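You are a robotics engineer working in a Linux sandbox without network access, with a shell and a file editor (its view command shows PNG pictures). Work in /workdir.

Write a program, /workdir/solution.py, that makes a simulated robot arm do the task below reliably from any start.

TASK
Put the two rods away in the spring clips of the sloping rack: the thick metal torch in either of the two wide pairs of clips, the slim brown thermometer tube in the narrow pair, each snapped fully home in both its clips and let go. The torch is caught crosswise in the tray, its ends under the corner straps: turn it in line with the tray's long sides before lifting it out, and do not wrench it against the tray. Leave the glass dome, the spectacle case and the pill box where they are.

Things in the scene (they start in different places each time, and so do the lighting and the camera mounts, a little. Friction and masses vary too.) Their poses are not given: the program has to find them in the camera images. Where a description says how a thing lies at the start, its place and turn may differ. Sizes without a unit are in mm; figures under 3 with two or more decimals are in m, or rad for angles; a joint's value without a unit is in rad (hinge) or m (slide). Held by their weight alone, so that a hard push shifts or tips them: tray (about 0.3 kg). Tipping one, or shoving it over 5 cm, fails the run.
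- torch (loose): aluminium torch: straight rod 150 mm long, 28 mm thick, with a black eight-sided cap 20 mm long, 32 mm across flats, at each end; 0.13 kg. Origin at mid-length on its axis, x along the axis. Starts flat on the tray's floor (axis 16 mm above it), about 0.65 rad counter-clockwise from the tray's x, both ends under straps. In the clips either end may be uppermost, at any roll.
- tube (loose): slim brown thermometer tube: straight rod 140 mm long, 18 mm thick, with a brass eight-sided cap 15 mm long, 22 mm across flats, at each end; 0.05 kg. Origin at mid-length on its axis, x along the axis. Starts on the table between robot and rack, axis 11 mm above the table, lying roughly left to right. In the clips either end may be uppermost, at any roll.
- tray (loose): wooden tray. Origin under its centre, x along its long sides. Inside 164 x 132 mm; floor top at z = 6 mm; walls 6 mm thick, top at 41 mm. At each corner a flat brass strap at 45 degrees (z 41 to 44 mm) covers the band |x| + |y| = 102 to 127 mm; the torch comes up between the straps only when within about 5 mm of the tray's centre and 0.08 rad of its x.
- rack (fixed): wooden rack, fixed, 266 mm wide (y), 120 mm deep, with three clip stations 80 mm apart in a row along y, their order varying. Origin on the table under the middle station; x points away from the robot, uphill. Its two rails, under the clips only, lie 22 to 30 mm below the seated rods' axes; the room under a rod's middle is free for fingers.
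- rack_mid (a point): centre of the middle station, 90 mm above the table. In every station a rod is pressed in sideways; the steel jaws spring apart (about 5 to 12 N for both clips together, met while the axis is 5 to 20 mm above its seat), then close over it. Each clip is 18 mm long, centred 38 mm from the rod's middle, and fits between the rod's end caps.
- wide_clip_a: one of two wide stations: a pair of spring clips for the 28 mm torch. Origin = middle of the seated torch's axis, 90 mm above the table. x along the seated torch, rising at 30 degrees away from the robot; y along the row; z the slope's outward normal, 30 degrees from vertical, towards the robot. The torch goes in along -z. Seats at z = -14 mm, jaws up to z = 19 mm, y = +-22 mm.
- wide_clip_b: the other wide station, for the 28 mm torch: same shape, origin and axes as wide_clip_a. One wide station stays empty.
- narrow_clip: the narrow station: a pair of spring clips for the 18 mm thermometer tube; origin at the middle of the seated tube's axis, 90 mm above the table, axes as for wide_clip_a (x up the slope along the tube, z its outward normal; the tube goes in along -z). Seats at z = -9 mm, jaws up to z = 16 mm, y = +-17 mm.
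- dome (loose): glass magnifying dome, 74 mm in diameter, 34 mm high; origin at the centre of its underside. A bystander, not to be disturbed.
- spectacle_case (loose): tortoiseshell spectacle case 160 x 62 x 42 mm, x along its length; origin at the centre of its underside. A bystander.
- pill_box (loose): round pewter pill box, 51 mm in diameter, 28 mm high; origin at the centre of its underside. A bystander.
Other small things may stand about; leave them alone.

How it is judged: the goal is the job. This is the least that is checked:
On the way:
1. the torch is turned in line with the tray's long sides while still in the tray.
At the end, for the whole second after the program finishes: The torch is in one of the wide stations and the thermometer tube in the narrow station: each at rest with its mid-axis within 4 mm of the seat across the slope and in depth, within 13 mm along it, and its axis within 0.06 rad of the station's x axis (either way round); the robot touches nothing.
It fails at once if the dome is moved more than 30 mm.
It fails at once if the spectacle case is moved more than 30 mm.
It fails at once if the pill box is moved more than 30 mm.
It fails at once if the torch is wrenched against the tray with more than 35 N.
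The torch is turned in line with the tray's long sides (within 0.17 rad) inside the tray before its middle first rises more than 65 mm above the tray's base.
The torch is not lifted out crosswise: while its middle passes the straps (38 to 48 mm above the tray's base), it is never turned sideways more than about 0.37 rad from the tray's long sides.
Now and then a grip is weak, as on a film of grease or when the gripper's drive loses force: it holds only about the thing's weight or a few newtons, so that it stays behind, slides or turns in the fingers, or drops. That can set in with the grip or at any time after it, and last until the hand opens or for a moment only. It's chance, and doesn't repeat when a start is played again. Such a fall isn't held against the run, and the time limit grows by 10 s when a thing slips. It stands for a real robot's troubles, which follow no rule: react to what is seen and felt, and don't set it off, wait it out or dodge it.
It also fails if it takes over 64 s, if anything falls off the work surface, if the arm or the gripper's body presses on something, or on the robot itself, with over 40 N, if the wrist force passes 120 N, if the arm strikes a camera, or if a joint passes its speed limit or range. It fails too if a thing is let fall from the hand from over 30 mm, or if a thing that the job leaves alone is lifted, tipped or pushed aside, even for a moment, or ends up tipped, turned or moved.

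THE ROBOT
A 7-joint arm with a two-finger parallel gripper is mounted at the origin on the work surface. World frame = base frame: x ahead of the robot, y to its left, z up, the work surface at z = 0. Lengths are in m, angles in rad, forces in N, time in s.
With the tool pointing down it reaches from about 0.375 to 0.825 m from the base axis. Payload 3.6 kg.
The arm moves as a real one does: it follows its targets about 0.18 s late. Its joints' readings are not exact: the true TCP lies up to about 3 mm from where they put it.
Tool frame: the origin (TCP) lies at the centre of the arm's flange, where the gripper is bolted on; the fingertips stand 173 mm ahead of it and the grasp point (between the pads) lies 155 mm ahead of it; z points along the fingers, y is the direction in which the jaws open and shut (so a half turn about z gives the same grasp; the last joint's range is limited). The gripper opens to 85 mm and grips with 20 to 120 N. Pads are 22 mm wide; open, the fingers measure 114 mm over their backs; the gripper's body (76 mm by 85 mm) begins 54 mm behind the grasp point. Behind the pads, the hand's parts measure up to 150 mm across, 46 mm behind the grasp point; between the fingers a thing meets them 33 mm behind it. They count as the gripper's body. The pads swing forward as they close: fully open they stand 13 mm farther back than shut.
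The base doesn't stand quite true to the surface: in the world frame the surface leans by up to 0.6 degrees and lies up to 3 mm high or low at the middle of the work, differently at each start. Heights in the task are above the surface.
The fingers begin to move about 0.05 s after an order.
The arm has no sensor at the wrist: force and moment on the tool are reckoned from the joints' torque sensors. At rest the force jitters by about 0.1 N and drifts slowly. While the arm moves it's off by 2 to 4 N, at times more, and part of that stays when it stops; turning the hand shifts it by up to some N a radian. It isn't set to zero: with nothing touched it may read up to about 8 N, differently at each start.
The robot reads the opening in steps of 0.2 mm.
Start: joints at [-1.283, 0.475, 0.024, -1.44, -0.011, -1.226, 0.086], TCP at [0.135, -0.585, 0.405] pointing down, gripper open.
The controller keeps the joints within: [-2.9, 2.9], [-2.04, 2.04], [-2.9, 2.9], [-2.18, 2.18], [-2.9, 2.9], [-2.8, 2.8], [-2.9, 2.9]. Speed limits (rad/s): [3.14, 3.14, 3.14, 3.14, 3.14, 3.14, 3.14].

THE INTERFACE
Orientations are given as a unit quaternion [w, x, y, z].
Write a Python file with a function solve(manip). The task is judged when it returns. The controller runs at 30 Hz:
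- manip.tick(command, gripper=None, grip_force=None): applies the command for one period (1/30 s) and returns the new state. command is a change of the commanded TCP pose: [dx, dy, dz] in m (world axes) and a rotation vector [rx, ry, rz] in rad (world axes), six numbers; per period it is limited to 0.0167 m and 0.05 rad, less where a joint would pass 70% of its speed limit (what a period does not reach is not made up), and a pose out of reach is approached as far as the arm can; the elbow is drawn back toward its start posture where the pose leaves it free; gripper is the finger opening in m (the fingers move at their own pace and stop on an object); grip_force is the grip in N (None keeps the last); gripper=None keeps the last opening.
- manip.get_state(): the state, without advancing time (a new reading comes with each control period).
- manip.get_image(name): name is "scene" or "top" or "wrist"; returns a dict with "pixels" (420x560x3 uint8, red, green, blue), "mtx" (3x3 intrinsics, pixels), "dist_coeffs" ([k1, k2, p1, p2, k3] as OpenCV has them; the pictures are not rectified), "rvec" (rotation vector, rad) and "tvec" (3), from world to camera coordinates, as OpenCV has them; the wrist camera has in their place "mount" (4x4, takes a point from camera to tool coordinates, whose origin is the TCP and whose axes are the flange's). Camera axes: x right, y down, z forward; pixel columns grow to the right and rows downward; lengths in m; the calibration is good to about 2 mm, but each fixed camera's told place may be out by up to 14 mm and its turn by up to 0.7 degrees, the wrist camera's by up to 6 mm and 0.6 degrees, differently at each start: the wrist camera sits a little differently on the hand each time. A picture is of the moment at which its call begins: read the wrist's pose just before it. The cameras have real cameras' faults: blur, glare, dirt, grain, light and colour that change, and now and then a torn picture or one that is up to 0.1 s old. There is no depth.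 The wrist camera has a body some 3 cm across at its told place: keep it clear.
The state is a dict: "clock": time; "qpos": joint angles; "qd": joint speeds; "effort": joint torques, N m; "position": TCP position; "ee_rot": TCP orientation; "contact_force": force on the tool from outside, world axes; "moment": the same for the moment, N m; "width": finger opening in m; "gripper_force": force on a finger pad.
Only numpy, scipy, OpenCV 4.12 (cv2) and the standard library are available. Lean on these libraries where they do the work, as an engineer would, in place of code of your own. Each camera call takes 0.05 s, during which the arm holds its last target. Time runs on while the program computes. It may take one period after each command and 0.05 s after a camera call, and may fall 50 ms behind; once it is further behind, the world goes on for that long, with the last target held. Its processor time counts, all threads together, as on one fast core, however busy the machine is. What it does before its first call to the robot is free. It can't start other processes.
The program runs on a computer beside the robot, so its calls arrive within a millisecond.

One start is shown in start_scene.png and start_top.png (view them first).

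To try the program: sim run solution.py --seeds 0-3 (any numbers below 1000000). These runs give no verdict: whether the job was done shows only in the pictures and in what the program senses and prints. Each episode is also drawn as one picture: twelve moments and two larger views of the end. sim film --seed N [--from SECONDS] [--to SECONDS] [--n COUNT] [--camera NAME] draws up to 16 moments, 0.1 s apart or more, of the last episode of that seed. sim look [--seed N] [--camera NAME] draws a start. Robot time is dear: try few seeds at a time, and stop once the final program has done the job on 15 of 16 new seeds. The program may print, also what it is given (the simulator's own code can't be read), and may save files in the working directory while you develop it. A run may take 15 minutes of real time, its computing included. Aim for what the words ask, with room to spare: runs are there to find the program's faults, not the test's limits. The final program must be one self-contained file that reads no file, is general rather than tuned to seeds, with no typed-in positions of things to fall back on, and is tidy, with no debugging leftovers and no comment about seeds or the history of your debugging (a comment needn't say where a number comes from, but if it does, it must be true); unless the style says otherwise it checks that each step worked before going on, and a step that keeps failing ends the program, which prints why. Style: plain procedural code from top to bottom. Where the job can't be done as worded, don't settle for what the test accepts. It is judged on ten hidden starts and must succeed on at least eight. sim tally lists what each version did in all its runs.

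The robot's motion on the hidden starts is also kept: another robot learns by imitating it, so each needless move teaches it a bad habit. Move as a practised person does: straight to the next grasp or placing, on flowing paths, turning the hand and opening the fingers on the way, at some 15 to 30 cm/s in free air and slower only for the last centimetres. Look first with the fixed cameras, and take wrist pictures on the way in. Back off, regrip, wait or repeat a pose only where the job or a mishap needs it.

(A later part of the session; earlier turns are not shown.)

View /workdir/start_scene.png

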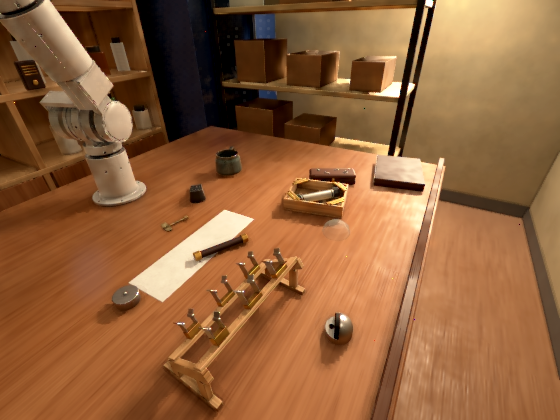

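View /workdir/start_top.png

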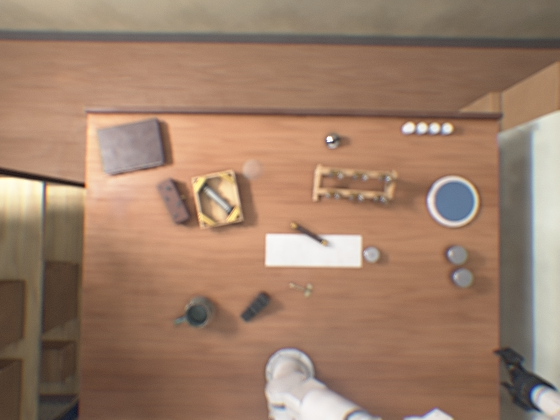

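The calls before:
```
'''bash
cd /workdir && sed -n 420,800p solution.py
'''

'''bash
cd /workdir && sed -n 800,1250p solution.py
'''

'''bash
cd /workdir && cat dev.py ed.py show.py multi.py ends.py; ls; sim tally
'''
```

```text
    """Open or close the fingers and wait until they have stopped."""
    arm.update(opening=opening, grip=grip)
    wait(0.13)
    for _ in range(25):
        before = arm["width"]
        step()
        if abs(arm["width"] - before) < 0.0003:
            break


def holding(rod):
    return 2 * rod["radius"] - 0.005 < arm["width"] < 2 * rod["cap"] + 0.004


# ---------------------------------------------------------------------------- fitting edge models

def snap(name="wrist"):
    """Take a picture, with its pose, and its colour channels and their gradients, scaled to its contrast."""
    hand, width = arm["hand"], arm["width"]
    shot = dict(arm["manip"].get_image(name), hand=hand, blockers=[])
    if name == "wrist":
        shot["view"] = inv(hand @ scene["mount_error"] @ inv(TOOL_TO_HAND) @ shot["mount"])
        shot["blockers"] = placed(hand, [PALM, *(hand_boxes(width)[2:] @ np.diag([1.15, 1.15, 1.1, 1]))])
    else:
        shot["view"] = pose(shot["tvec"], shot["rvec"])
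    smooth = cv2.GaussianBlur(cv2.medianBlur(shot["pixels"], 3), (0, 0), 0.8).astype(np.float32)
    colours = cv2.transform(smooth, np.float32([[1 / 3, 1 / 3, 1 / 3], [2, -2, 0], [0.6, 0.6, -1.2]]))
    colours /= (cv2.blur(colours[..., 0], (25, 25)) + 25)[..., None]
    small = cv2.pyrDown(colours)
    gradients = [cv2.Sobel(small, -1, dx, 1 - dx, scale=1 / 8) for dx in (1, 0)]
    texture = np.percentile(norm([g[:130:2, ::2] for g in gradients], axis=(0, 3)), 85)
    contrast = np.float32(np.clip(1.15 * texture, 0.03, 0.09))
    shot.update(colours=colours / contrast, gradients=[2 * g / contrast for g in gradients])
    return shot


def project(shot, T, points):
    """Pixels of points given in the frame T (written out: cv2.projectPoints is too slow here)."""
    seen = apply(shot["view"] @ T, points)
    x, y = np.moveaxis(seen[..., :2] / np.maximum(seen[..., 2:], 0.01), -1, 0).clip(-1.5, 1.5)
    k1, k2, p1, p2, k3 = shot["dist_coeffs"]
    r = x * x + y * y
    radial = 1 + r * (k1 + r * (k2 + r * k3))
    bent = np.stack([x * radial + 2 * p1 * x * y + p2 * (r + 2 * x * x),
                     y * radial + 2 * p2 * x * y + p1 * (r + 2 * y * y)], axis=-1)
    return bent * np.diag(shot["mtx"])[:2] + shot["mtx"][:2, 2]


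def linearise(shot, T, edges):
    """The samples' pixels, their normals in the picture, and d(pixel) / d(shift and turn of T)."""
    points = edges[:, :3]
    pixels, *nudged = project(shot, T, points + np.eye(4, 3, -1)[:, None] * 1e-5)
    by_shift = (np.stack(nudged, axis=-1) - pixels[..., None]) * 1e5
    tangents = (by_shift @ edges[:, 3:6, None])[..., 0]
    normals = tangents[:, ::-1] * (1, -1) / (norm(tangents, axis=1, keepdims=True) + 1e-9)
    return pixels, normals, np.dstack([by_shift, np.cross(points[:, None], by_shift)])


def visible(shot, T, edges, blockers):
    """The samples that lie in the picture and behind none of the blockers (world boxes)."""
    pixels = project(shot, T, edges[:, :3])
    edges = edges[((pixels > 6) & (pixels < np.array(shot["pixels"].shape[1::-1]) - 7)).all(axis=1)]
    if not blockers or not len(edges):
        return edges
    rays = inv(shot["view"] @ T)[:3, 3] - edges[:, :3]
    rays /= norm(rays, axis=1, keepdims=True)
    to_box = (inv(blockers) @ T)[:, :3].transpose(1, 0, 2).astype(np.float32)
    origins = to_box @ np.c_[edges[:, :3] + 0.0005 * rays, np.ones(len(rays))].T.astype(np.float32)
    slopes = to_box[..., :3] @ rays.T.astype(np.float32) + 1e-9
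    middle, half = -origins / slopes, 1 / np.abs(slopes)
    return edges[~((middle - half).max(axis=0).clip(0) < (middle + half).min(axis=0)).any(axis=0)]


def edge_strength(edges, steps):
    """How strongly each sample's colour steps (sample, place, channel) speak for its edge."""
    expected = np.float32(edges[:, 6:, None])
    return np.where(expected.any(axis=1), (steps @ expected)[..., 0].clip(0),
                    np.sqrt((steps * steps) @ np.ones(3, np.float32)))


def match(shot, edges, pixels, normals, spread):
    """For each sample, how far along its normal the picture's edge is, and how sure that is."""
    offsets = np.arange(-int(2 * spread) - 3, int(2 * spread) + 4)
    across = pixels[:, None] + offsets[:, None] * normals[:, None]
    profiles = sum(cv2.remap(shot["colours"], np.float32(across + along * normals[:, None, ::-1] * (1, -1)),
                             None, cv2.INTER_LINEAR, borderMode=cv2.BORDER_REPLICATE)
                   for along in (-1.5, 0, 1.5)) / 3
    strength = edge_strength(edges, profiles[:, 2:] - profiles[:, :-2])
    before, peak, after = strength[:, :-2], strength[:, 1:-1], strength[:, 2:]
    offsets = offsets[2:-2] + (0.5 * (before - after) / (before - 2 * peak + after - 1e-9)).clip(-0.5, 0.5)
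    weights = (peak >= np.maximum(before, after)) * peak ** 2 / (peak ** 2 + 1)
    weights *= np.exp(-0.5 * (offsets / spread) ** 2)
    best = np.arange(len(edges)), weights.argmax(axis=1)
    return offsets[best], weights[best]


def search(shot, T, edges, span):
    """The few poses on a grid within +-span of T where most of the model's edges show."""
    counts = (np.array(span) / (0.0025, 0.0025, 0.005, 0.07, 0.07, 0.035) + 0.01).astype(int)
    axes = [np.linspace(-s, s, 2 * n + 1) if n else [0] for s, n in zip(span, counts)]
    grid = np.stack(np.meshgrid(*axes), axis=-1).reshape(-1, 6).astype(np.float32)
    edges = edges[::len(edges) // 150 + 1]
    pixels, normals, slopes = (np.float32(a) for a in linearise(shot, T, edges))
    scores = []
    for part in np.array_split(grid, len(grid) // 2000 + 1):
        places = (part @ slopes.transpose(0, 2, 1) + pixels[:, None]) / 2
        steps = sum(cv2.remap(gradient, places, None, cv2.INTER_LINEAR) * n[:, None, None]
                    for gradient, n in zip(shot["gradients"], normals.T))
        strength = edge_strength(edges, steps) ** 2
        scores.append((strength / (strength + 2)).mean(axis=0))
    scores = np.hstack(scores) - 0.02 * ((grid / span) ** 2).sum(axis=1)
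    peaks, least = [], max(0, 0.8 * scores.max())
    while len(peaks) < 3 and scores.max() >= least:
        best = grid[scores.argmax()]
        peaks.append(T @ pose(best[:3], best[3:]))
        scores[norm(grid[:, :3] - best[:3], axis=1) < 0.0045] = -1
    return peaks


def refine(shot, start, edges, span):
    """Robust Gauss-Newton steps that lay the samples on the picture's edges: (pose, score)."""
    if len(edges) < 25:
        return start, 0
    T, change, stiffness = start, np.zeros(6), np.diag(1 / np.square(span))
    for spread in (4, 3, 2, 1.5, 1.5):
        pixels, normals, slopes = linearise(shot, T, edges)
        offsets, sureness = match(shot, edges, pixels, normals, spread)
        A, stride = (normals[:, None] @ slopes)[:, 0], np.zeros(6)
        for _ in range(3):
            weighted = A.T * (0.2 * sureness / (1 + ((offsets - A @ stride) / (0.6 * spread)) ** 2))
            stride = np.linalg.solve(weighted @ A + stiffness, weighted @ offsets - stiffness @ change)
        change += stride
        T = start @ pose(change[:3], change[3:])
    return T, sureness.mean()


def fit(shot, edges_from, blockers_at, guess, span):
    """Fit a model that lies within +-span (shift and turn, in its own axes) of the guess, while
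    the arm moves on. Returns its pose and the share of its visible edges that were found."""
    def in_view(T):
        return visible(shot, T, edges_from(inv(shot["view"] @ T)[:3, 3]), blockers_at(T))

    edges = in_view(guess)
    peaks = search(shot, guess, edges, span) if len(edges) >= 25 else []
    step()
    fits = [refine(shot, guess, edges, span)] + [refine(shot, T, in_view(T), span) for T in peaks]
    return max(fits, key=lambda f: f[1])


def solids(shot, without):
    """World boxes of the fingers and of all things but one, for working out what is hidden."""
    things = {"rack": RACK_BOXES[scene["narrow"]], "tray": TRAY_BOXES,
              "tube": rod_boxes(TUBE), "torch": rod_boxes(TORCH)}
    return shot["blockers"] + [B for name, boxes in things.items() if name != without
                               for B in placed(scene[name], boxes)]


def fit_rod(shot, rod, guess, span):
    others = solids(shot, rod["name"])
    return fit(shot, lambda eye: rod_edges(rod, eye), lambda T: others, guess, span)


def refit(shot, name, error, extra=0):
    """The pose of the rack or the tray, known to within `error`; None if it is not seen."""
    boxes, edges = ((TRAY_BOXES, TRAY_EDGES) if name == "tray" else
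                    (RACK_BOXES[scene["narrow"]], RACK_EDGES[scene["narrow"]]))
    others = solids(shot, name)
    T, score = fit(shot, lambda eye: edges, lambda T: others + placed(T, boxes), scene[name],
                   (error, error, 0.0045, 0.006, 0.006, 0.14 if name == "tray" else min(4 * error, 0.08)))
    return T if score > NEEDED[name] + extra else None


def update(shot, name, extra=0):
    """Correct the pose of the rack or the tray from a wrist picture; tells whether it was seen."""
    T = refit(shot, name, scene["error"][name], extra)
    if T is not None:
        scene[name], scene["error"][name] = T, 0.01
    return T is not None


def vote_on_stations(shot, rack):
    """Add this picture's evidence on which station is the narrow one."""
    others = solids(shot, "rack")
    for k, narrow in CLIP_EDGES:
        edges = visible(shot, rack, CLIP_EDGES[k, narrow], others + placed(rack, RACK_BOXES[k if narrow else None]))
        if len(edges) > 10:
            sureness = match(shot, edges, *linearise(shot, rack, edges)[:2], 1.2)[1]
            scene["votes"][k] += (1 if narrow else -1) * sureness.sum() / (len(edges) + 20)
    scene["narrow"] = max(STATIONS, key=scene["votes"].get)


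def calibrate_wrist():
    """Find how the wrist camera sits on the hand from where it sees the open fingers."""
    scene["mount_error"], fits = np.eye(4), []
    for _ in range(6):
        shot = snap()
        T, score = fit(shot, lambda eye: FINGER_EDGES, lambda T: [], shot["hand"],
                       (0.008, 0.008, 0.0075, 0.002, 0.002, 0.006))
        if score > 0.6:
            scene["mount_error"] = inv(T) @ shot["hand"]
            return
        fits.append((score, inv(T) @ shot["hand"]))
        wait(0.15)
    score, scene["mount_error"] = max(fits, key=lambda f: f[0])
    if score < 0.35:
        raise Failure("the wrist camera does not show the fingers")


# ---------------------------------------------------------------------------- the view from above

CELL = 0.004
PLAN = np.dstack(np.meshgrid(np.arange(0.2, 0.92, CELL), np.arange(-0.55, 0.55, CELL), [0]))
TINT_WEIGHTS = np.float32([1, 3])


def plan_view(shot, height):
    """The picture laid onto a level plane, as tints against the local background."""
    pixels = np.float32(project(shot, up(height), PLAN))
    rgb = cv2.remap(cv2.GaussianBlur(shot["pixels"], (0, 0), 0.7), pixels, None, cv2.INTER_LINEAR) + 10.0
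    light = rgb.mean(axis=2)
    tints = np.dstack([np.log(light) - 2.5, (rgb[..., 1] - rgb[..., 2]) / light + 0.25]) * TINT_WEIGHTS * 80
    background = [cv2.medianBlur(np.uint8(tints[..., k].clip(0, 255)), 15) for k in (0, 1)]
    return np.float32(np.tanh((tints.clip(0, 255) - np.dstack(background)) / 20))


def template(boxes, tints):
    """Tinted boxes drawn from above, later ones on top, as they show in a plan view."""
    outlines = [apply(B, CORNERS)[:, :2] / CELL for B in boxes]
    n = int(norm(outlines, axis=2).max()) + 4
    fine = np.zeros((8 * n + 4, 8 * n + 4, 2), np.float32)
    for outline, tint in zip(outlines, tints):
        cv2.fillConvexPoly(fine, cv2.convexHull(np.int32((4 * (outline + n) + 1.5) * 16)), tint, shift=4)
    coarse = cv2.resize(fine, (2 * n + 1, 2 * n + 1), interpolation=cv2.INTER_AREA) * TINT_WEIGHTS
    return cv2.GaussianBlur(coarse, (0, 0), 1) - cv2.GaussianBlur(coarse, (0, 0), 4)


TEMPLATES = {
    "rack": template(RACK_BOXES[None], [WOOD] * 6 + ([SEAT] * 2 + [STEEL] * 8) * 3),
    "tray": template(TRAY_BOXES[:1] + placed(TORCH_IN_TRAY, rod_boxes(TORCH)) + TRAY_BOXES[1:],
                     [(0, 0.06)] + TORCH["tints"] + [WOOD] * 4 + [BRASS] * 8),
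    "tube": template(rod_boxes(TUBE), TUBE["tints"]),
    "torch": template(rod_boxes(TORCH), TORCH["tints"])}


def spot(view, name, height, angles, allowed=True):
    """The level pose at which a thing's template fits the plan view best, and its score."""
    size = len(TEMPLATES[name])
    channels, scores = cv2.split(view), []
    for angle in angles:
        turn = cv2.getRotationMatrix2D((size // 2, size // 2), -np.degrees(angle), 1)
        kernel = cv2.warpAffine(TEMPLATES[name], turn, (size, size))
        scores.append(allowed * sum(cv2.filter2D(channels[k], -1, kernel[..., k], borderType=cv2.BORDER_CONSTANT)
                                    for k in (0, 1)) / np.abs(kernel).sum())
    k, row, column = np.unravel_index(np.argmax(scores), np.shape(scores))
    return pose(PLAN[row, column] + (0, 0, height), (0, 0, angles[k])), scores[k][row, column]


def outside(T, half_x, half_y):
    """Mask of the plan view's cells that lie outside a rectangle round the pose."""
    return (np.abs(apply(inv(T), PLAN + (0, 0, T[2, 3]))[..., :2]) > (half_x, half_y)).any(axis=2)


def survey():
    """Find the rack, the tray and the tube from above, and the narrow station from the side."""
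    for _ in range(3):
        shot = snap("top")
        view = plan_view(shot, 0.011)
        tray, tray_score = spot(plan_view(shot, 0.035), "tray", 0, np.arange(-1.57, 1.57, 0.1))
        rack, rack_score = spot(plan_view(shot, 0.06), "rack", 0.09, np.arange(-0.6, 0.61, 0.06))
        tube, tube_score = spot(view, "tube", 0.011, np.arange(0, np.pi, 0.11), outside(tray, 0.1, 0.085))
        if min(tray_score, rack_score, tube_score) > 0.1:
            break
    else:
        raise Failure("the top camera does not show the rack, the tray and the tube")
    scene.update(rack=rack, tray=tray, tube=tube, torch=tray @ TORCH_IN_TRAY, pill_box=np.zeros((0, 3)),
                 error=dict.fromkeys(("rack", "tray", "tube", "torch"), 0.035), top_shift=None,
                 first_view=view * outside(tube, 0.08, 0.025)[..., None], mount_error=None,
                 narrow=None, votes=dict.fromkeys(STATIONS, 0.0))
    shot = snap("scene")
    rack = refit(shot, "rack", 0.04)
    if rack is not None:
        vote_on_stations(shot, rack)


# ---------------------------------------------------------------------------- choosing a grasp

def station(rod):
    """Where the rod belongs: the torch takes the wide station nearest the tray."""
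    if rod is TUBE:
        return scene["rack"] @ station_frame(scene["narrow"] or 0)
    wide = [scene["rack"] @ station_frame(k) for k in STATIONS if k != scene["narrow"]]
    return min(wide, key=lambda T: norm(T[:3, 3] - scene["tray"][:3, 3]))


def upright(T):
    """A rod's pose rolled about its axis until its y axis is level."""
    return T @ pose(rotvec=(-np.arctan2(T[2, 1], T[2, 2]), 0, 0))


def between_pads(T):
    """A rod's pose in the hand frame, squared up by the pads: it can only slide or pitch."""
    return pose(T[:3, 3] * (1, 0, 1), (0, -np.arcsin(T[2, 0]), 0))


def in_tray(T):
    return (np.abs((inv(scene["tray"]) @ T)[:3, 3]) < (0.05, 0.05, 0.034)).all()


def fits_clips(rod, held, spare=0.0):
    """Whether a rod held like this can be pressed home: the fingers must pass between the
    clips, and the elbow must not have to fold too tightly."""
    gripped_at = held[2, 3] * np.tan(np.arcsin(held[2, 0])) + inv(held)[0, 3]
    return (abs(gripped_at) < 0.017 - spare / 3 and abs(held[2, 0]) < 0.5 and
            all(reach(station(rod) @ up(h) @ inv(held)) > LEAST_REACH - 0.005 + spare for h in (0, 0.06)))


def grasp_options(rod):
    """Grasps as (cost, opening, hand in the rod's frame). The hand may lean along the rod, which
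    spares it part of the rack's slope, and across it, to keep off a neighbour."""
    options = []
    for play, offset, pitch, roll in itertools.product(
            (0.016, 0.009), np.array([0, -6, 6, -12, 12, -24, 24, -36, 36, -43, 43]) * MM,
            (0.1, 0.2, 0.3, 0.4, 0, -0.2, -0.4), (0, -0.1, 0.1, -0.2, 0.2)):
        opening = 2 * rod["radius"] + play
        lean = pose((offset, 0, 0), (roll, 0, 0)) @ pose(rotvec=(0, pitch, 0))
        corner = 0.011 * abs(lean[2, 0]) + (opening / 2 + 0.0075) * abs(lean[2, 1])
        depth = min(0.011, (rod["cap"] - rod["tip_gap"] - corner) / lean[2, 2])
        if depth > 0.002:
            cost = 30 * abs(offset) + abs(pitch - 0.1) + 3 * abs(roll) - 40 * play - 80 * min(depth, 0.006)
            options.append((cost, opening, lean @ up(-tip_height(opening) - depth)))
    return options


GRASPS = {rod["name"]: sorted(grasp_options(rod), key=lambda option: option[0]) for rod in (TUBE, TORCH)}


def choose_grasp(rod):
    """Choose which way round and how to take the rod; tells whether there is a way. Turning and
    tight spots cost something; a grasp that will not do for the clips, and so only serves to get
    the rod out into the open, costs most."""
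    name = rod["name"]
    points = obstacles(without=rod)
    points = points[norm(points[:, :2] - scene[name][:2, 3], axis=1) < 0.14]
    shapes = {opening: hand_boxes(opening) for opening in {option[1] for option in GRASPS[name]}}
    ends = [(0.2 * (abs(heading(T) - heading(path_end())) + abs(heading(T) - heading(scene["rack"]))), T)
            for T in (scene[name], scene[name] @ HALF_TURN)
            if abs(heading(T) - np.arctan2(T[1, 3], T[0, 3])) < 2.6 and T[2, 0] > -0.35]
    least = np.inf
    for (turning, T), (cost, opening, grasp) in itertools.product(sorted(ends, key=lambda end: end[0]), GRASPS[name]):
        cost += turning
        if cost < least:
            cost += 0 if fits_clips(rod, between_pads(inv(grasp)), spare=0.013) else 4
        if cost < least and reach(T @ grasp) > LEAST_REACH:
            room = clearance([T @ grasp @ up(h) for h in (0, 0.02, 0.05)], shapes[opening], points, 0.003)
            cost += 120 * max(0, 0.008 - room)
            if room > 0.003 and cost < least:
                least, scene[name] = cost, T
                arm.update(grasp=grasp, grasp_opening=opening)
    return least < np.inf


# ---------------------------------------------------------------------------- picking a rod up

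def close_in(rod, goal, look, first_look, lost=lambda: False):
    """Go on towards goal(height), taking pictures and bending the path by what they show, until
    a close one confirms the one before it. Tells whether that came about."""
    def within(distance):
        offset = difference(inv(goal(0)) @ arm["hand"], np.eye(4))
        return norm(offset[:3] * (1.5, 1.5, 1)) < distance and norm(offset[3:]) < 3 * distance

    distance = first_look
    for _ in range(8):
        follow(lambda: lost() or within(distance))
        if lost():
            return False
        before = goal(0)
        if look():
            arm["path"] = []
            if distance < 0.1 and norm(difference(goal(0), before) * (1, 1, 1, 0.1, 0.1, 0.1)) < 0.004:
                return True
            go_round(goal(0.04), rod, 0.25 * distance_to(goal(0.04)) * (goal(1) - goal(0))[:3, 3])
```

```text
            go_round(goal(0.04), rod, 0.25 * distance_to(goal(0.04)) * (goal(1) - goal(0))[:3, 3])
            distance = min(distance, 0.085)
        else:
            distance *= 0.85
    return False


def correct_top_view(shift):
    """The first thing seen from close by shows how far out the top camera's places are."""
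    scene["top_shift"] = np.r_[shift, 0, 0, 0, 0]
    for name in scene["error"]:
        scene[name], scene["error"][name] = moved(scene[name], scene["top_shift"]), 0.02


def look_for_neighbours(shot, rod):
    """Locate the rack, and the pill box, if they stand close enough to a rod to be in the way."""
    lying = scene[rod["name"]]
    if (np.abs((inv(scene["rack"]) @ lying)[:2, 3]) < (0.135, 0.19)).all():
        update(shot, "rack")
    others = solids(shot, None)
    T, score = fit(shot, lambda eye: PILL_BOX_RIM, lambda T: others, pose((*lying[:2, 3], 0.028)),
                   (0.075, 0.075, 0.0045, 0.001, 0.001, 0.001))
    if score > 0.6:
        scene["pill_box"] = np.vstack([apply(T @ up(h), PILL_BOX_RIM[:, :3]) for h in (0, -0.01, -0.02)])


def look_at_rod(rod):
    """Refit a lying rod and what is round it; tells whether it was seen."""
    shot, name = snap(), rod["name"]
    error = scene["error"][name]
    first = error > 0.01
    if in_tray(scene[name]):
        lying = inv(scene["tray"]) @ scene[name]
        if not update(shot, "tray"):
            return False
        scene[name] = scene["tray"] @ up(TORCH_IN_TRAY[2, 3] - lying[2, 3]) @ lying
        span = (0.008, 0.008, 0.0003, 0.001, 0.002, 0.11 if first else 0.04)
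    else:
        span = (error, error, 0.002 if first else 0.005, 0.001, 0.004, 0.11 if first else 0.04)
    T, score = fit_rod(shot, rod, scene[name], span)
    if score < NEEDED["rod"]:
        return False
    if scene["top_shift"] is None:
        correct_top_view(T[:2, 3] - scene[name][:2, 3])
    scene[name], scene["error"][name] = upright(T), 0.01
    if first and not in_tray(T):
        look_for_neighbours(shot, rod)
        if not choose_grasp(rod):
            raise Failure(f"the {name} lies where the hand cannot get at it")
        arm["opening"] = arm["grasp_opening"]
    return True


def pick_up(rod):
    """Go to the rod, looking on the way in, and grip it; tells whether it is in the hand."""
    def goal(height):
        return scene[name] @ arm["grasp"] @ up(height)

    name = rod["name"]
    if not choose_grasp(rod):
        _, arm["grasp_opening"], arm["grasp"] = GRASPS[name][0]    # a closer look may yet show a way
    go_round(goal(0.1), rod, 0.05 * goal(0)[:3, 2], min(0.03, distance_to(goal(0.1)) / 4) * path_end()[:3, 2])
    if scene["mount_error"] is None:
        calibrate_wrist()
    arm["opening"] = arm["grasp_opening"]
    if not close_in(rod, goal, lambda: look_at_rod(rod), 0.16):
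        print(f"the {name} is not where it was thought to be")
        return False
    go_straight(goal(0.028), 0.12)
    go_straight(goal(0), 0.12, CREEP)
    arm["free_force"] = force()
    if follow_gently(12, arm["free_force"]):
        go_straight(path_end() @ up(rod["tip_gap"] - 0.0015), CREEP)
        follow()
    if (np.abs((inv(goal(0)) @ arm["hand"])[:3, 3]) > (0.008, 0.008, 0.006)).any():
        print(f"the hand did not get down to the {name}")
        return False
    set_fingers(0, rod["grip"])
    if not holding(rod):
        print(f"the fingers missed the {name}")
        return False
    arm["held"] = between_pads(inv(arm["hand"]) @ scene[name])
    return True


def look_in_hand(shot, rod):
    """See whether the rod has slid or turned between the pads; tells whether it was seen. Little
    of it shows, so it is taken to have only slid along unless another pose fits much better."""
    T, score = fit_rod(shot, rod, shot["hand"] @ arm["held"], (0.005, 0.001, 0.0003, 0.001, 0.003, 0.01))
    if score < NEEDED["rod"] + 0.05:
        slipped = fit_rod(shot, rod, T, (0.02, 0.001, 0.025, 0.001, 0.35, 0.01))
        if slipped[1] > max(NEEDED["rod"] + 0.05, score + 0.15):
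            T, score = slipped
    held, seen = between_pads(inv(shot["hand"]) @ T), score > NEEDED["rod"] - 0.06
    if seen and norm(difference(held, arm["held"]) * (1, 1, 1, 0, 0.07, 0)) > 0.002:
        arm["held"] = held
    scene[rod["name"]] = shot["hand"] @ arm["held"]
    return seen


def turn_in_tray(rod):
    """Turn the torch in line with the tray, just clear of its floor, and make sure of that by
    eye. Tells whether it is in the hand, ready to come up between the straps."""
    go_straight(up(0.002) @ path_end(), 0.015)
    height = (inv(scene["tray"]) @ path_end() @ arm["held"])[2, 3]
    for _ in range(4):
        lying = inv(scene["tray"]) @ path_end() @ arm["held"]
        aligned = pose((0, 0, height), (0, 0, np.pi * round(heading(lying) / np.pi)))
        go_straight(scene["tray"] @ aligned @ inv(arm["held"]), CREEP)
        if follow_gently(20, arm["free_force"]) or not holding(rod):
            print("the torch jammed or slipped in the tray")
            return False
        shot = snap()
        if look_in_hand(shot, rod) and update(shot, "tray"):
            lying = inv(scene["tray"]) @ scene[rod["name"]]
            if np.abs([lying[0, 3], lying[1, 3], 0.075 * lying[1, 0]]) @ (1.5, 1, 1) < 0.007:
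                return True
    print("the torch would not come in line with the tray")
    return False


def lift(rod):
    """Start lifting the rod, having turned it in the tray or drawn it out from under the rack."""
    if in_tray(scene[rod["name"]]):
        if not turn_in_tray(rod):
            return False
        go_straight(up(0.045) @ path_end(), 0.14)
        return True
    start, points, boxes = path_end(), obstacles(without=rod), moving_boxes(rod)
    rise = scene[rod["name"]][:3, 2]
    wanted = min(0.008, clearance([start], boxes, points) - 0.001)
    for length, angle in [(0, 0), *itertools.product((0.015, 0.03, 0.045, 0.06), (0, 0.5, -0.5, 1, -1, 1.4, -1.4))]:
        away = -length * (scene["rack"] @ pose(rotvec=(0, 0, angle)))[:3, 0] + 0.006 * rise
        way = [pose(shift) @ start for shift in (away / 2, away, *(away + h * rise for h in (0.02, 0.04, 0.06)))]
        if reach(way[1]) > LEAST_REACH - 0.005 and clearance(way, boxes, points) >= wanted:
            break
    else:
        raise Failure(f"the {rod['name']} cannot be drawn clear of the rack")
    go_straight(way[1], 0.12)
    go_straight(way[3] if length else way[2], 0.2)
    return True


# ---------------------------------------------------------------------------- putting a rod away

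def look_at_rack(rod):
    """Refit the rod in the hand and the rack; tells whether both were seen."""
    shot = snap()
    if not (look_in_hand(shot, rod) and update(shot, "rack")):
        return False
    if rod is TUBE:
        vote_on_stations(shot, scene["rack"])
    return True


def press_home(rod):
    """Carry the rod to its station, looking on the way in, and press it into the clips. It goes
    in a little downhill, the way it will slide until its cap rests against the upper clip."""
    def goal(height):
        return station(rod) @ pose((-0.002, 0, height)) @ inv(arm["held"])

    def lost():
        return not (holding(rod) and fits_clips(rod, arm["held"]))

    if lost():
        return False
    known = scene["error"]["rack"] <= 0.01 and rod is TORCH
    go_round(goal(0.045 if known else 0.08), rod, (0.07 if known else 0.04) * station(rod)[:3, 2], (0, 0, 0.05))
    if not close_in(rod, goal, lambda: look_at_rack(rod), 0.09 if known else 0.14, lost) or lost():
        print(f"the {rod['name']} slipped on the way, or it or the rack could not be seen")
        return False
    go_straight(goal(0.032), 0.1)
    for _ in range(3):
        rest = force()

        def push():
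            return (force() - rest) @ station(rod)[:3, 2]

        def on_seat():
            return push() > 11 and distance_to(goal(-0.005)) < 0.011

        go_straight(goal(0.005), 0.06, 0.03)
        go_straight(goal(-0.005), 0.018)
        follow(lambda: on_seat() or not holding(rod) or norm(force() - rest) > 30)
        halt()
        if on_seat():
            return True
        print(f"the {rod['name']} did not come down on its seat: gripping it afresh")
        set_fingers(2 * rod["radius"] + 0.008)
        set_fingers(0, rod["grip"])
        lying = holding(rod) and look_in_station(snap(), rod)
        if lying != "perched":
            return lying == "home"
        arm["held"] = between_pads(inv(arm["hand"]) @ scene[rod["name"]])
        go_straight(goal(0.022), 0.06)
    return False


def let_go(rod):
    """Open the fingers a little and start backing away along them."""
    if arm["held"] is not None:
        scene[rod["name"]] = upright(arm["hand"] @ arm["held"])
    arm.update(held=None, path=[])
    set_fingers(arm["grasp_opening"])
    go_straight(path_end() @ up(0.075), 0.22)


def look_in_station(shot, rod):
    """Tell the ways a rod can lie in its station apart: snapped "home", or "perched" with an end,
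    or both, on top of the jaws. None if it is not seen there."""
    fits = [fit_rod(shot, rod, station(rod) @ pose((-0.006, 0, z), (0, pitch, 0)),
                    (0.0075, 0.002, 0.0006 + z / 10, 0.001, 0.006 + z, 0.01))
            for z, pitch in ((0, 0), (0.018, 0), (0.009, 0.23), (0.009, -0.23))]
    best = int(np.argmax([score for _, score in fits]))
    T, score = fits[best]
    if score < NEEDED["rod"]:
        return None
    scene[rod["name"]] = T
    return "home" if best == 0 and abs((inv(station(rod)) @ T)[0, 3]) < 0.013 else "perched"


def stays_home(rod):
    """Check, while backing away, that the rod has stayed in its clips."""
    follow(lambda: distance_to(path_end()) < 0.045)
    for _ in range(3):
        if look_in_station(snap(), rod) == "home":
            return True
        follow()
    print(f"the {rod['name']} is not home")
    return False


# ---------------------------------------------------------------------------- after a mishap

def set_down(rod):
    """Lay a badly held rod on a bare place in front of the rack, where it can be taken afresh."""
    rod_now = arm["hand"] @ arm["held"]
    if in_tray(rod_now) or norm(rod_now[:3, 3] - station(rod)[:3, 3]) < 0.03:
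        return
    points, boxes, places = obstacles(without=rod), moving_boxes(rod), []
    clutter = np.abs(scene["first_view"]).max(axis=2)
    for x, y in itertools.product((-0.125, -0.15, -0.175), np.arange(-0.24, 0.25, 0.04)):
        place = pose(apply(scene["rack"], np.array([x, y, rod["cap"] - 0.09])), (0, 0, heading(rod_now)))
        hand = place @ inv(arm["held"])
        if reach(hand) > LEAST_REACH and clearance([hand, up(0.04) @ hand], boxes, points) > 0.012:
            bare = ~outside(moved(place, -scene["top_shift"]), 0.09, 0.04)
            places.append((clutter[bare].mean() + 0.3 * distance_to(hand), hand))
    if not places:
        raise Failure(f"there is no room to lay the {rod['name']} down")
    hand = min(places, key=lambda place: place[0])[1]
    if arm["hand"][2, 3] > 0.08:
        arm["path"] = []
    go_round(up(0.05) @ hand, rod, (0, 0, 0.03))
    follow(lambda: distance_to(path_end()) < 0.03)
    go_straight(up(-0.004) @ hand, 0.1, 0.025)
    follow_gently(8, force())


def find_tray_again(shot):
    """The tray may have been shoved or turned in a mishap."""
    before, scene["error"]["tray"] = scene["tray"], 0.025
    for turn in (0, -0.28, 0.28, -0.56, 0.56):
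        scene["tray"] = before @ pose(rotvec=(0, 0, turn))
        if update(shot, "tray", extra=0.12):
            return
    scene["tray"] = before


def seek(rod, guesses):
    """Look for the rod near each guess, lying level or tilted; tells whether it was found."""
    shot, fits = snap(), []
    if norm(guesses[0][:2, 3] - scene["tray"][:2, 3]) < 0.12:
        find_tray_again(shot)
    for guess in guesses:
        T, score = fit_rod(shot, rod, guess, (0.015, 0.015, 0.01, 0.001, 0.14, 0.14))
        fits.append(fit_rod(shot, rod, upright(T), (0.005, 0.003, 0.005, 0.001, 0.07, 0.035)))
        if fits[-1][1] > NEEDED["rod"] + 0.2:
            break
    T, score = max(fits, key=lambda f: f[1])
    if score < NEEDED["rod"] + 0.05:
        return False
    if T[2, 3] < rod["cap"] + 0.008 or in_tray(T):
        T = pose(T[:3, 3], (0, 0, heading(T)))
    scene[rod["name"]], scene["error"][rod["name"]] = upright(T), 0.012
    return True


def resting_poses(rod, T):
    """Ways in which a rod seen from above at T, or let go there, may have come to rest."""
    level = pose((*T[:2, 3], 0), (0, 0, heading(T)))
    poses = [up(rod["cap"]) @ level]
    if (np.abs((inv(scene["tray"]) @ level)[:2, 3]) < (0.15, 0.14)).all():
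        poses += [level @ pose((0, 0, rod["cap"] + z), (0, pitch, 0))
                  for z, pitch in ((0.006, 0), (0.044, 0), (0.025, 0.28), (0.025, -0.28))]
    on_rack = inv(scene["rack"]) @ level
    if (np.abs(on_rack[:2, 3]) < (0.1, 0.19)).all():
        rails = 0.065 + rod["radius"] + 0.577 * on_rack[0, 3]
        slope = -np.arctan(0.577 * on_rack[0, 0])
        poses += [level @ pose((0, 0, rails + z), (0, slope * share, 0))
                  for z, share in ((0.03, 1), (0.01, 1), (0.05, 1), (-0.01, 1.5), (0, 0))]
    return poses


def look_down_on(rod, T):
    """Bring the open hand over a place, high enough to see a rod round about it."""
    turn = heading(T) + np.pi * round((heading(path_end()) - heading(T)) / np.pi)
    if abs(turn - np.arctan2(T[1, 3], T[0, 3])) > 2.4:
        turn -= np.sign(turn) * np.pi
    height = max(pose_[2, 3] for pose_ in resting_poses(rod, T)) + 0.11
    go_round(pose((*T[:2, 3], height), (0, 0, turn)), rod, (0, 0, 0.01))
    arm["opening"] = 0.06
    follow()


def find_again(rod):
    """Find a rod that got away: first just below the hand, else with the top camera."""
    name = rod["name"]
    look_down_on(rod, scene[name])
    if seek(rod, resting_poses(rod, scene[name])):
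        return
    bearing = np.arctan2(scene[name][1, 3], scene[name][0, 3]) - 0.8
    go_round(pose((0.5 * np.cos(bearing), 0.5 * np.sin(bearing), 0.25), (0, 0, bearing)), rod, (0, 0, 0))
    follow()
    shot = snap("top")
    view = plan_view(shot, 0.011) - scene["first_view"]
    other = scene["torch" if rod is TUBE else "tube"]
    allowed = outside(moved(other, -scene["top_shift"]), 0.06, 0.025)
    allowed &= norm(PLAN[..., :2] - scene[name][:2, 3], axis=2) < 0.28
    for _ in range(3):
        T, _ = spot(view, name, 0.011, np.arange(0, np.pi, 0.11), allowed)
        allowed &= outside(T, 0.05, 0.03)
        T = moved(T, scene["top_shift"])
        look_down_on(rod, T)
        if seek(rod, resting_poses(rod, T)):
            return
    raise Failure(f"the {name} cannot be found")


# ---------------------------------------------------------------------------- the job

def put_away(rod):
    for attempt in range(ATTEMPTS):
        if attempt:
            find_again(rod)
            at_station = norm(difference(scene[rod["name"]], station(rod))[:3]) < 0.03
            if at_station and look_in_station(snap(), rod) == "home":
                return
        pressed = pick_up(rod) and lift(rod) and press_home(rod)
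        if not pressed and arm["held"] is not None and holding(rod):
            set_down(rod)
        let_go(rod)
        if pressed and stays_home(rod):
            return
    raise Failure(f"the {rod['name']} is still not in its clips after {ATTEMPTS} tries")


def solve(manip):
    connect(manip)
    try:
        survey()
        for rod in (TUBE, TORCH):
            put_away(rod)
            print(f"the {rod['name']} is home")
        follow()
    except Failure as why:
        print("Stopped:", why)
```

```text
# development harness: runs solution.py with logging of states, pictures and fits
import pickle,os,time,types,traceback,numpy as np
S=types.ModuleType('S'); exec(compile(open('/workdir/solution.py').read(),'solution.py','exec'),S.__dict__)
EMU=eval(open('/workdir/emu.txt').read()) if os.path.exists('/workdir/emu.txt') else None
def solve(manip):
    log=[];fits=[];ims=[];ev=[]; s0=manip.get_state(); emu={}
    class M:
        def get_state(s): return manip.get_state()
        def get_image(s,n):
            im=manip.get_image(n); ims.append((n,S.arm['clock'],im)); return im
        def tick(s,c,gripper=None,grip_force=None):
            if EMU: gripper=EMU(S,emu,gripper,ev)
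            st=manip.tick(c,gripper=gripper,grip_force=grip_force); log.append((st,np.mean(S.arm['recent'],0),S.arm['slack'].copy())); return st
    f0=S.fit
    def fit(shot,ef,bl,guess,span):
        t=S.arm['clock']; T,sc=f0(shot,ef,bl,guess,span); import sys
        fr=sys._getframe(1); who=fr.f_code.co_name+':'+str(fr.f_locals.get('name') or fr.f_locals.get('rod',{}).get('name',''))
        fits.append(dict(who=who,t=t,im=len(ims)-1,view=shot['view'],hand=shot['hand'],blockers=shot['blockers'],T=T,sc=sc,guess=guess,span=span,ef=ef,bl=bl,scene=dict(S.scene,first_view=None,votes=dict(S.scene['votes'])))); return T,sc
    S.fit=fit
    for n in 'pick_up lift press_home let_go find_again set_down stays_home choose_grasp seek'.split():
        if hasattr(S,n):
            def w(*a,f=getattr(S,n),n=n):
                ev.append((S.arm['clock'],n,a[0]['name'])); r=f(*a); ev.append((S.arm['clock'],n+' ->',r)); return r
            setattr(S,n,w)
    try: S.solve(M())
    except Exception: print(traceback.format_exc()[-500:])
    for f in fits:
        sh=dict(ims[f['im']][2],view=f['view']); f['E']=f.pop('ef')(np.linalg.inv(f['view']@f['T'])[:3,3]); f['bl']=f['bl'](f['T'])
    tag='%d'%(np.abs(s0['contact_force']).sum()*1e4); print('log',tag,'clock %.1f'%S.arm['clock'],'votes',{k:round(float(v),2) for k,v in S.scene.get('votes',{}).items()})
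    pickle.dump(dict(log=log,fits=fits,ims=ims,ev=ev,scene=S.scene),open('/workdir/data/r_%s.pkl'%tag,'wb'))
s=open('/workdir/solution.py').read()
def rep(a,b):
    global s
    assert s.count(a)==1,(s.count(a),a)
    s=s.replace(a,b)
def between(a,b,new):
    global s
    i=s.index(a); j=s.index(b,i) if b else len(s)
    s=s[:i]+new+s[j:]
def save(): open('/workdir/solution.py','w').write(s)
import pickle,sys,cv2,numpy as np, solution as S
from plot import plot
np.set_printoptions(suppress=True,linewidth=190,precision=1)
d=pickle.load(open('data/r_%s.pkl'%sys.argv[1],'rb')); tiles={}
L=[(e[0],'   EV %s %s'%e[1:]) for e in d['ev']]
for f in d['fits']:
    im=d['ims'][f['im']][2]; sh=dict(im,view=f['view']); dl=np.linalg.inv(f['guess'])@f['T']
    L.append((f['t'],'%-22s im%d sc %.2f  delta %s %s  at %s'%(f['who'],f['im'],f['sc'],dl[:3,3]*1e3,S.rotvec(dl)*1e3,f['T'][:3,3]*1e3)))
    a=tiles.setdefault(f['im'],np.clip(im['pixels'][:,:,::-1]*max(1,110/im['pixels'].mean()),0,255).astype(np.uint8).copy()); cv2.putText(a,'%d t=%.1f'%(f['im'],d['ims'][f['im']][1]),(3,16),0,.55,(0,255,0),2)
    E=S.visible(sh,f['T'],f['E'],f['bl'])
    for u in S.project(sh,f['T'],E[:,:3]): cv2.circle(a,tuple((u*16).astype(int).tolist()),12,(0,0,255) if f['sc']>.3 else (255,0,0),-1,cv2.LINE_AA,4)
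for t,s in sorted(L,key=lambda l:l[0]): print('%.2f'%t,s)
t=list(tiles.values())
if len(sys.argv)>2: t=[tiles[int(k)] for k in sys.argv[2].split(',')]
n=3 if len(t)<10 else 4
while len(t)%n: t.append(t[0]*0)
if t: cv2.imwrite('a.png',np.vstack([np.hstack(t[i:i+n]) for i in range(0,len(t),n)]))
st=[l[0] for l in d['log']]; T=np.array([s['clock'] for s in st]); H=[]
for s in st: S.arm['forces']=[]; S.read(s); H.append(S.arm['hand'])
p=np.array(H)[:,:3,3]; r=np.array([l[1][:3,3] for l in d['log']]); rd=np.stack([np.interp(T-.157,T,r[:,k]) for k in range(3)],1)
v=np.linalg.norm(np.diff(p,axis=0),axis=1)/np.diff(T); w=[np.linalg.norm(S.difference(b,a)[3:]) for a,b in zip(H,H[1:])]/np.diff(T)
plot(T,[('z',p[:,2]),('speed, turn/5, dt',np.c_[np.r_[0,v],np.r_[0,w]/5,np.r_[0,np.diff(T)].clip(0,.3)]),('err',np.clip((p-rd)*1e3,-8,8)),('bias',[l[2][:3]*1e3 for l in d['log']]),('F',[s['contact_force'] for s in st]),('width mm, grip',[(s['width']*1e3,s['gripper_force']) for s in st])],'b.png',H=190)
import pickle,sys,cv2,numpy as np, solution as S
from plot import plot
out=[]
for tag in sys.argv[1:]:
    d=pickle.load(open('data/r_%s.pkl'%tag,'rb')); st=[l[0] for l in d['log']]; T=np.array([s['clock'] for s in st]); H=[]
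    for s in st: S.arm['forces']=[]; S.read(s); H.append(S.arm['hand'])
    p=np.array(H)[:,:3,3]; r=np.array([l[1][:3,3] for l in d['log']]); rd=np.stack([np.interp(T-.175,T,r[:,k]) for k in range(3)],1)
    v=np.r_[0,np.linalg.norm(np.diff(p,axis=0),axis=1)/np.diff(T)]; w=np.r_[0,[np.linalg.norm(S.difference(b,a)[3:]) for a,b in zip(H,H[1:])]/np.diff(T)]
    F=np.array([s['contact_force'] for s in st]); qd=np.abs([s['qd'] for s in st]); i=np.unravel_index(qd.argmax(),qd.shape); print(tag,'max qd %.2f joint %d t %.1f'%(qd.max(),i[1]+1,T[i[0]]),'pics',len(d['ims']))
    plot(T,[(tag+' speed, turn/5, z, grip/200',np.c_[v,w/5,p[:,2],[s['gripper_force']/200 for s in st]]),('err xyz, |F|/3',np.c_[np.clip((p-rd)*1e3,-8,8),np.linalg.norm(F-np.median(F,0),axis=1)/3])],'b.png',H=150); out.append(cv2.imread('b.png'))
cv2.imwrite('b.png',np.vstack(out))
import sys,glob,cv2,numpy as np
t=[]
for s in sys.argv[2].split(','):
    a=cv2.imread('pics/film_%s_%s.png'%(sys.argv[1],s)); w=cv2.resize(a[675:,:600],(400,300)); top=cv2.resize(a[675+110:675+340,600+130:600+440],(404,300),interpolation=2); cv2.putText(w,s,(5,50),0,1,(0,255,0),2); t.append(np.hstack([w,top]))
while len(t)%2: t.append(t[0]*0)
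cv2.imwrite('v.png',np.vstack([np.hstack(t[i:i+2]) for i in range(0,len(t),2)]))
a.png
a1.png
a2.png
a3.png
b.png
b1.png
b2.png
c1.py
c2.py
c3.py
c4.py
c5.py
d2.py
d3.py
d4.py
data
det.py
dev.py
ed.py
ends.py
f1.py
f2.py
f3.py
k1.py
k2.py
k3.py
k4.py
looks
multi.py
o1.py
o2.py
o3.py
o4.py
o5.py
o6.py
o7.py
o8.py
off.py
old.py
pics
plot.py
probe0.py
probe1.py
q1.py
q2.py
show.py
solution.py
start_scene.png
start_top.png
v.png
v0.py
v1.py
v1_solution.txt
v2.py
v3.py
vis.py
zoom.py
version 1, probe0.py: 2 runs, on seeds 0-1; peak wrist force 0 N, highest fall 0 mm, largest shift of a thing to be left alone 0 mm
version 2, probe1.py: 2 runs, on seeds 0-1; peak wrist force 3 N, highest fall 0 mm, largest shift of a thing to be left alone 0 mm
version 3, probe0.py: 16 runs, on seeds 2-17; peak wrist force 0 N, highest fall 0 mm, largest shift of a thing to be left alone 0 mm
version 4, dev.py: 1 runs, on seeds 1; peak wrist force 26 N, highest fall 0 mm, largest shift of a thing to be left alone 0 mm
version 5, dev.py: 4 runs, on seeds 0,7,134,153; peak wrist force 57 N, highest fall 0 mm, largest shift of a thing to be left alone 0 mm
version 6, dev.py: 10 runs, on seeds 7,20-26,153; peak wrist force 30 N, highest fall 0 mm, largest shift of a thing to be left alone 0 mm
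The program as it stands hasn't run.
```

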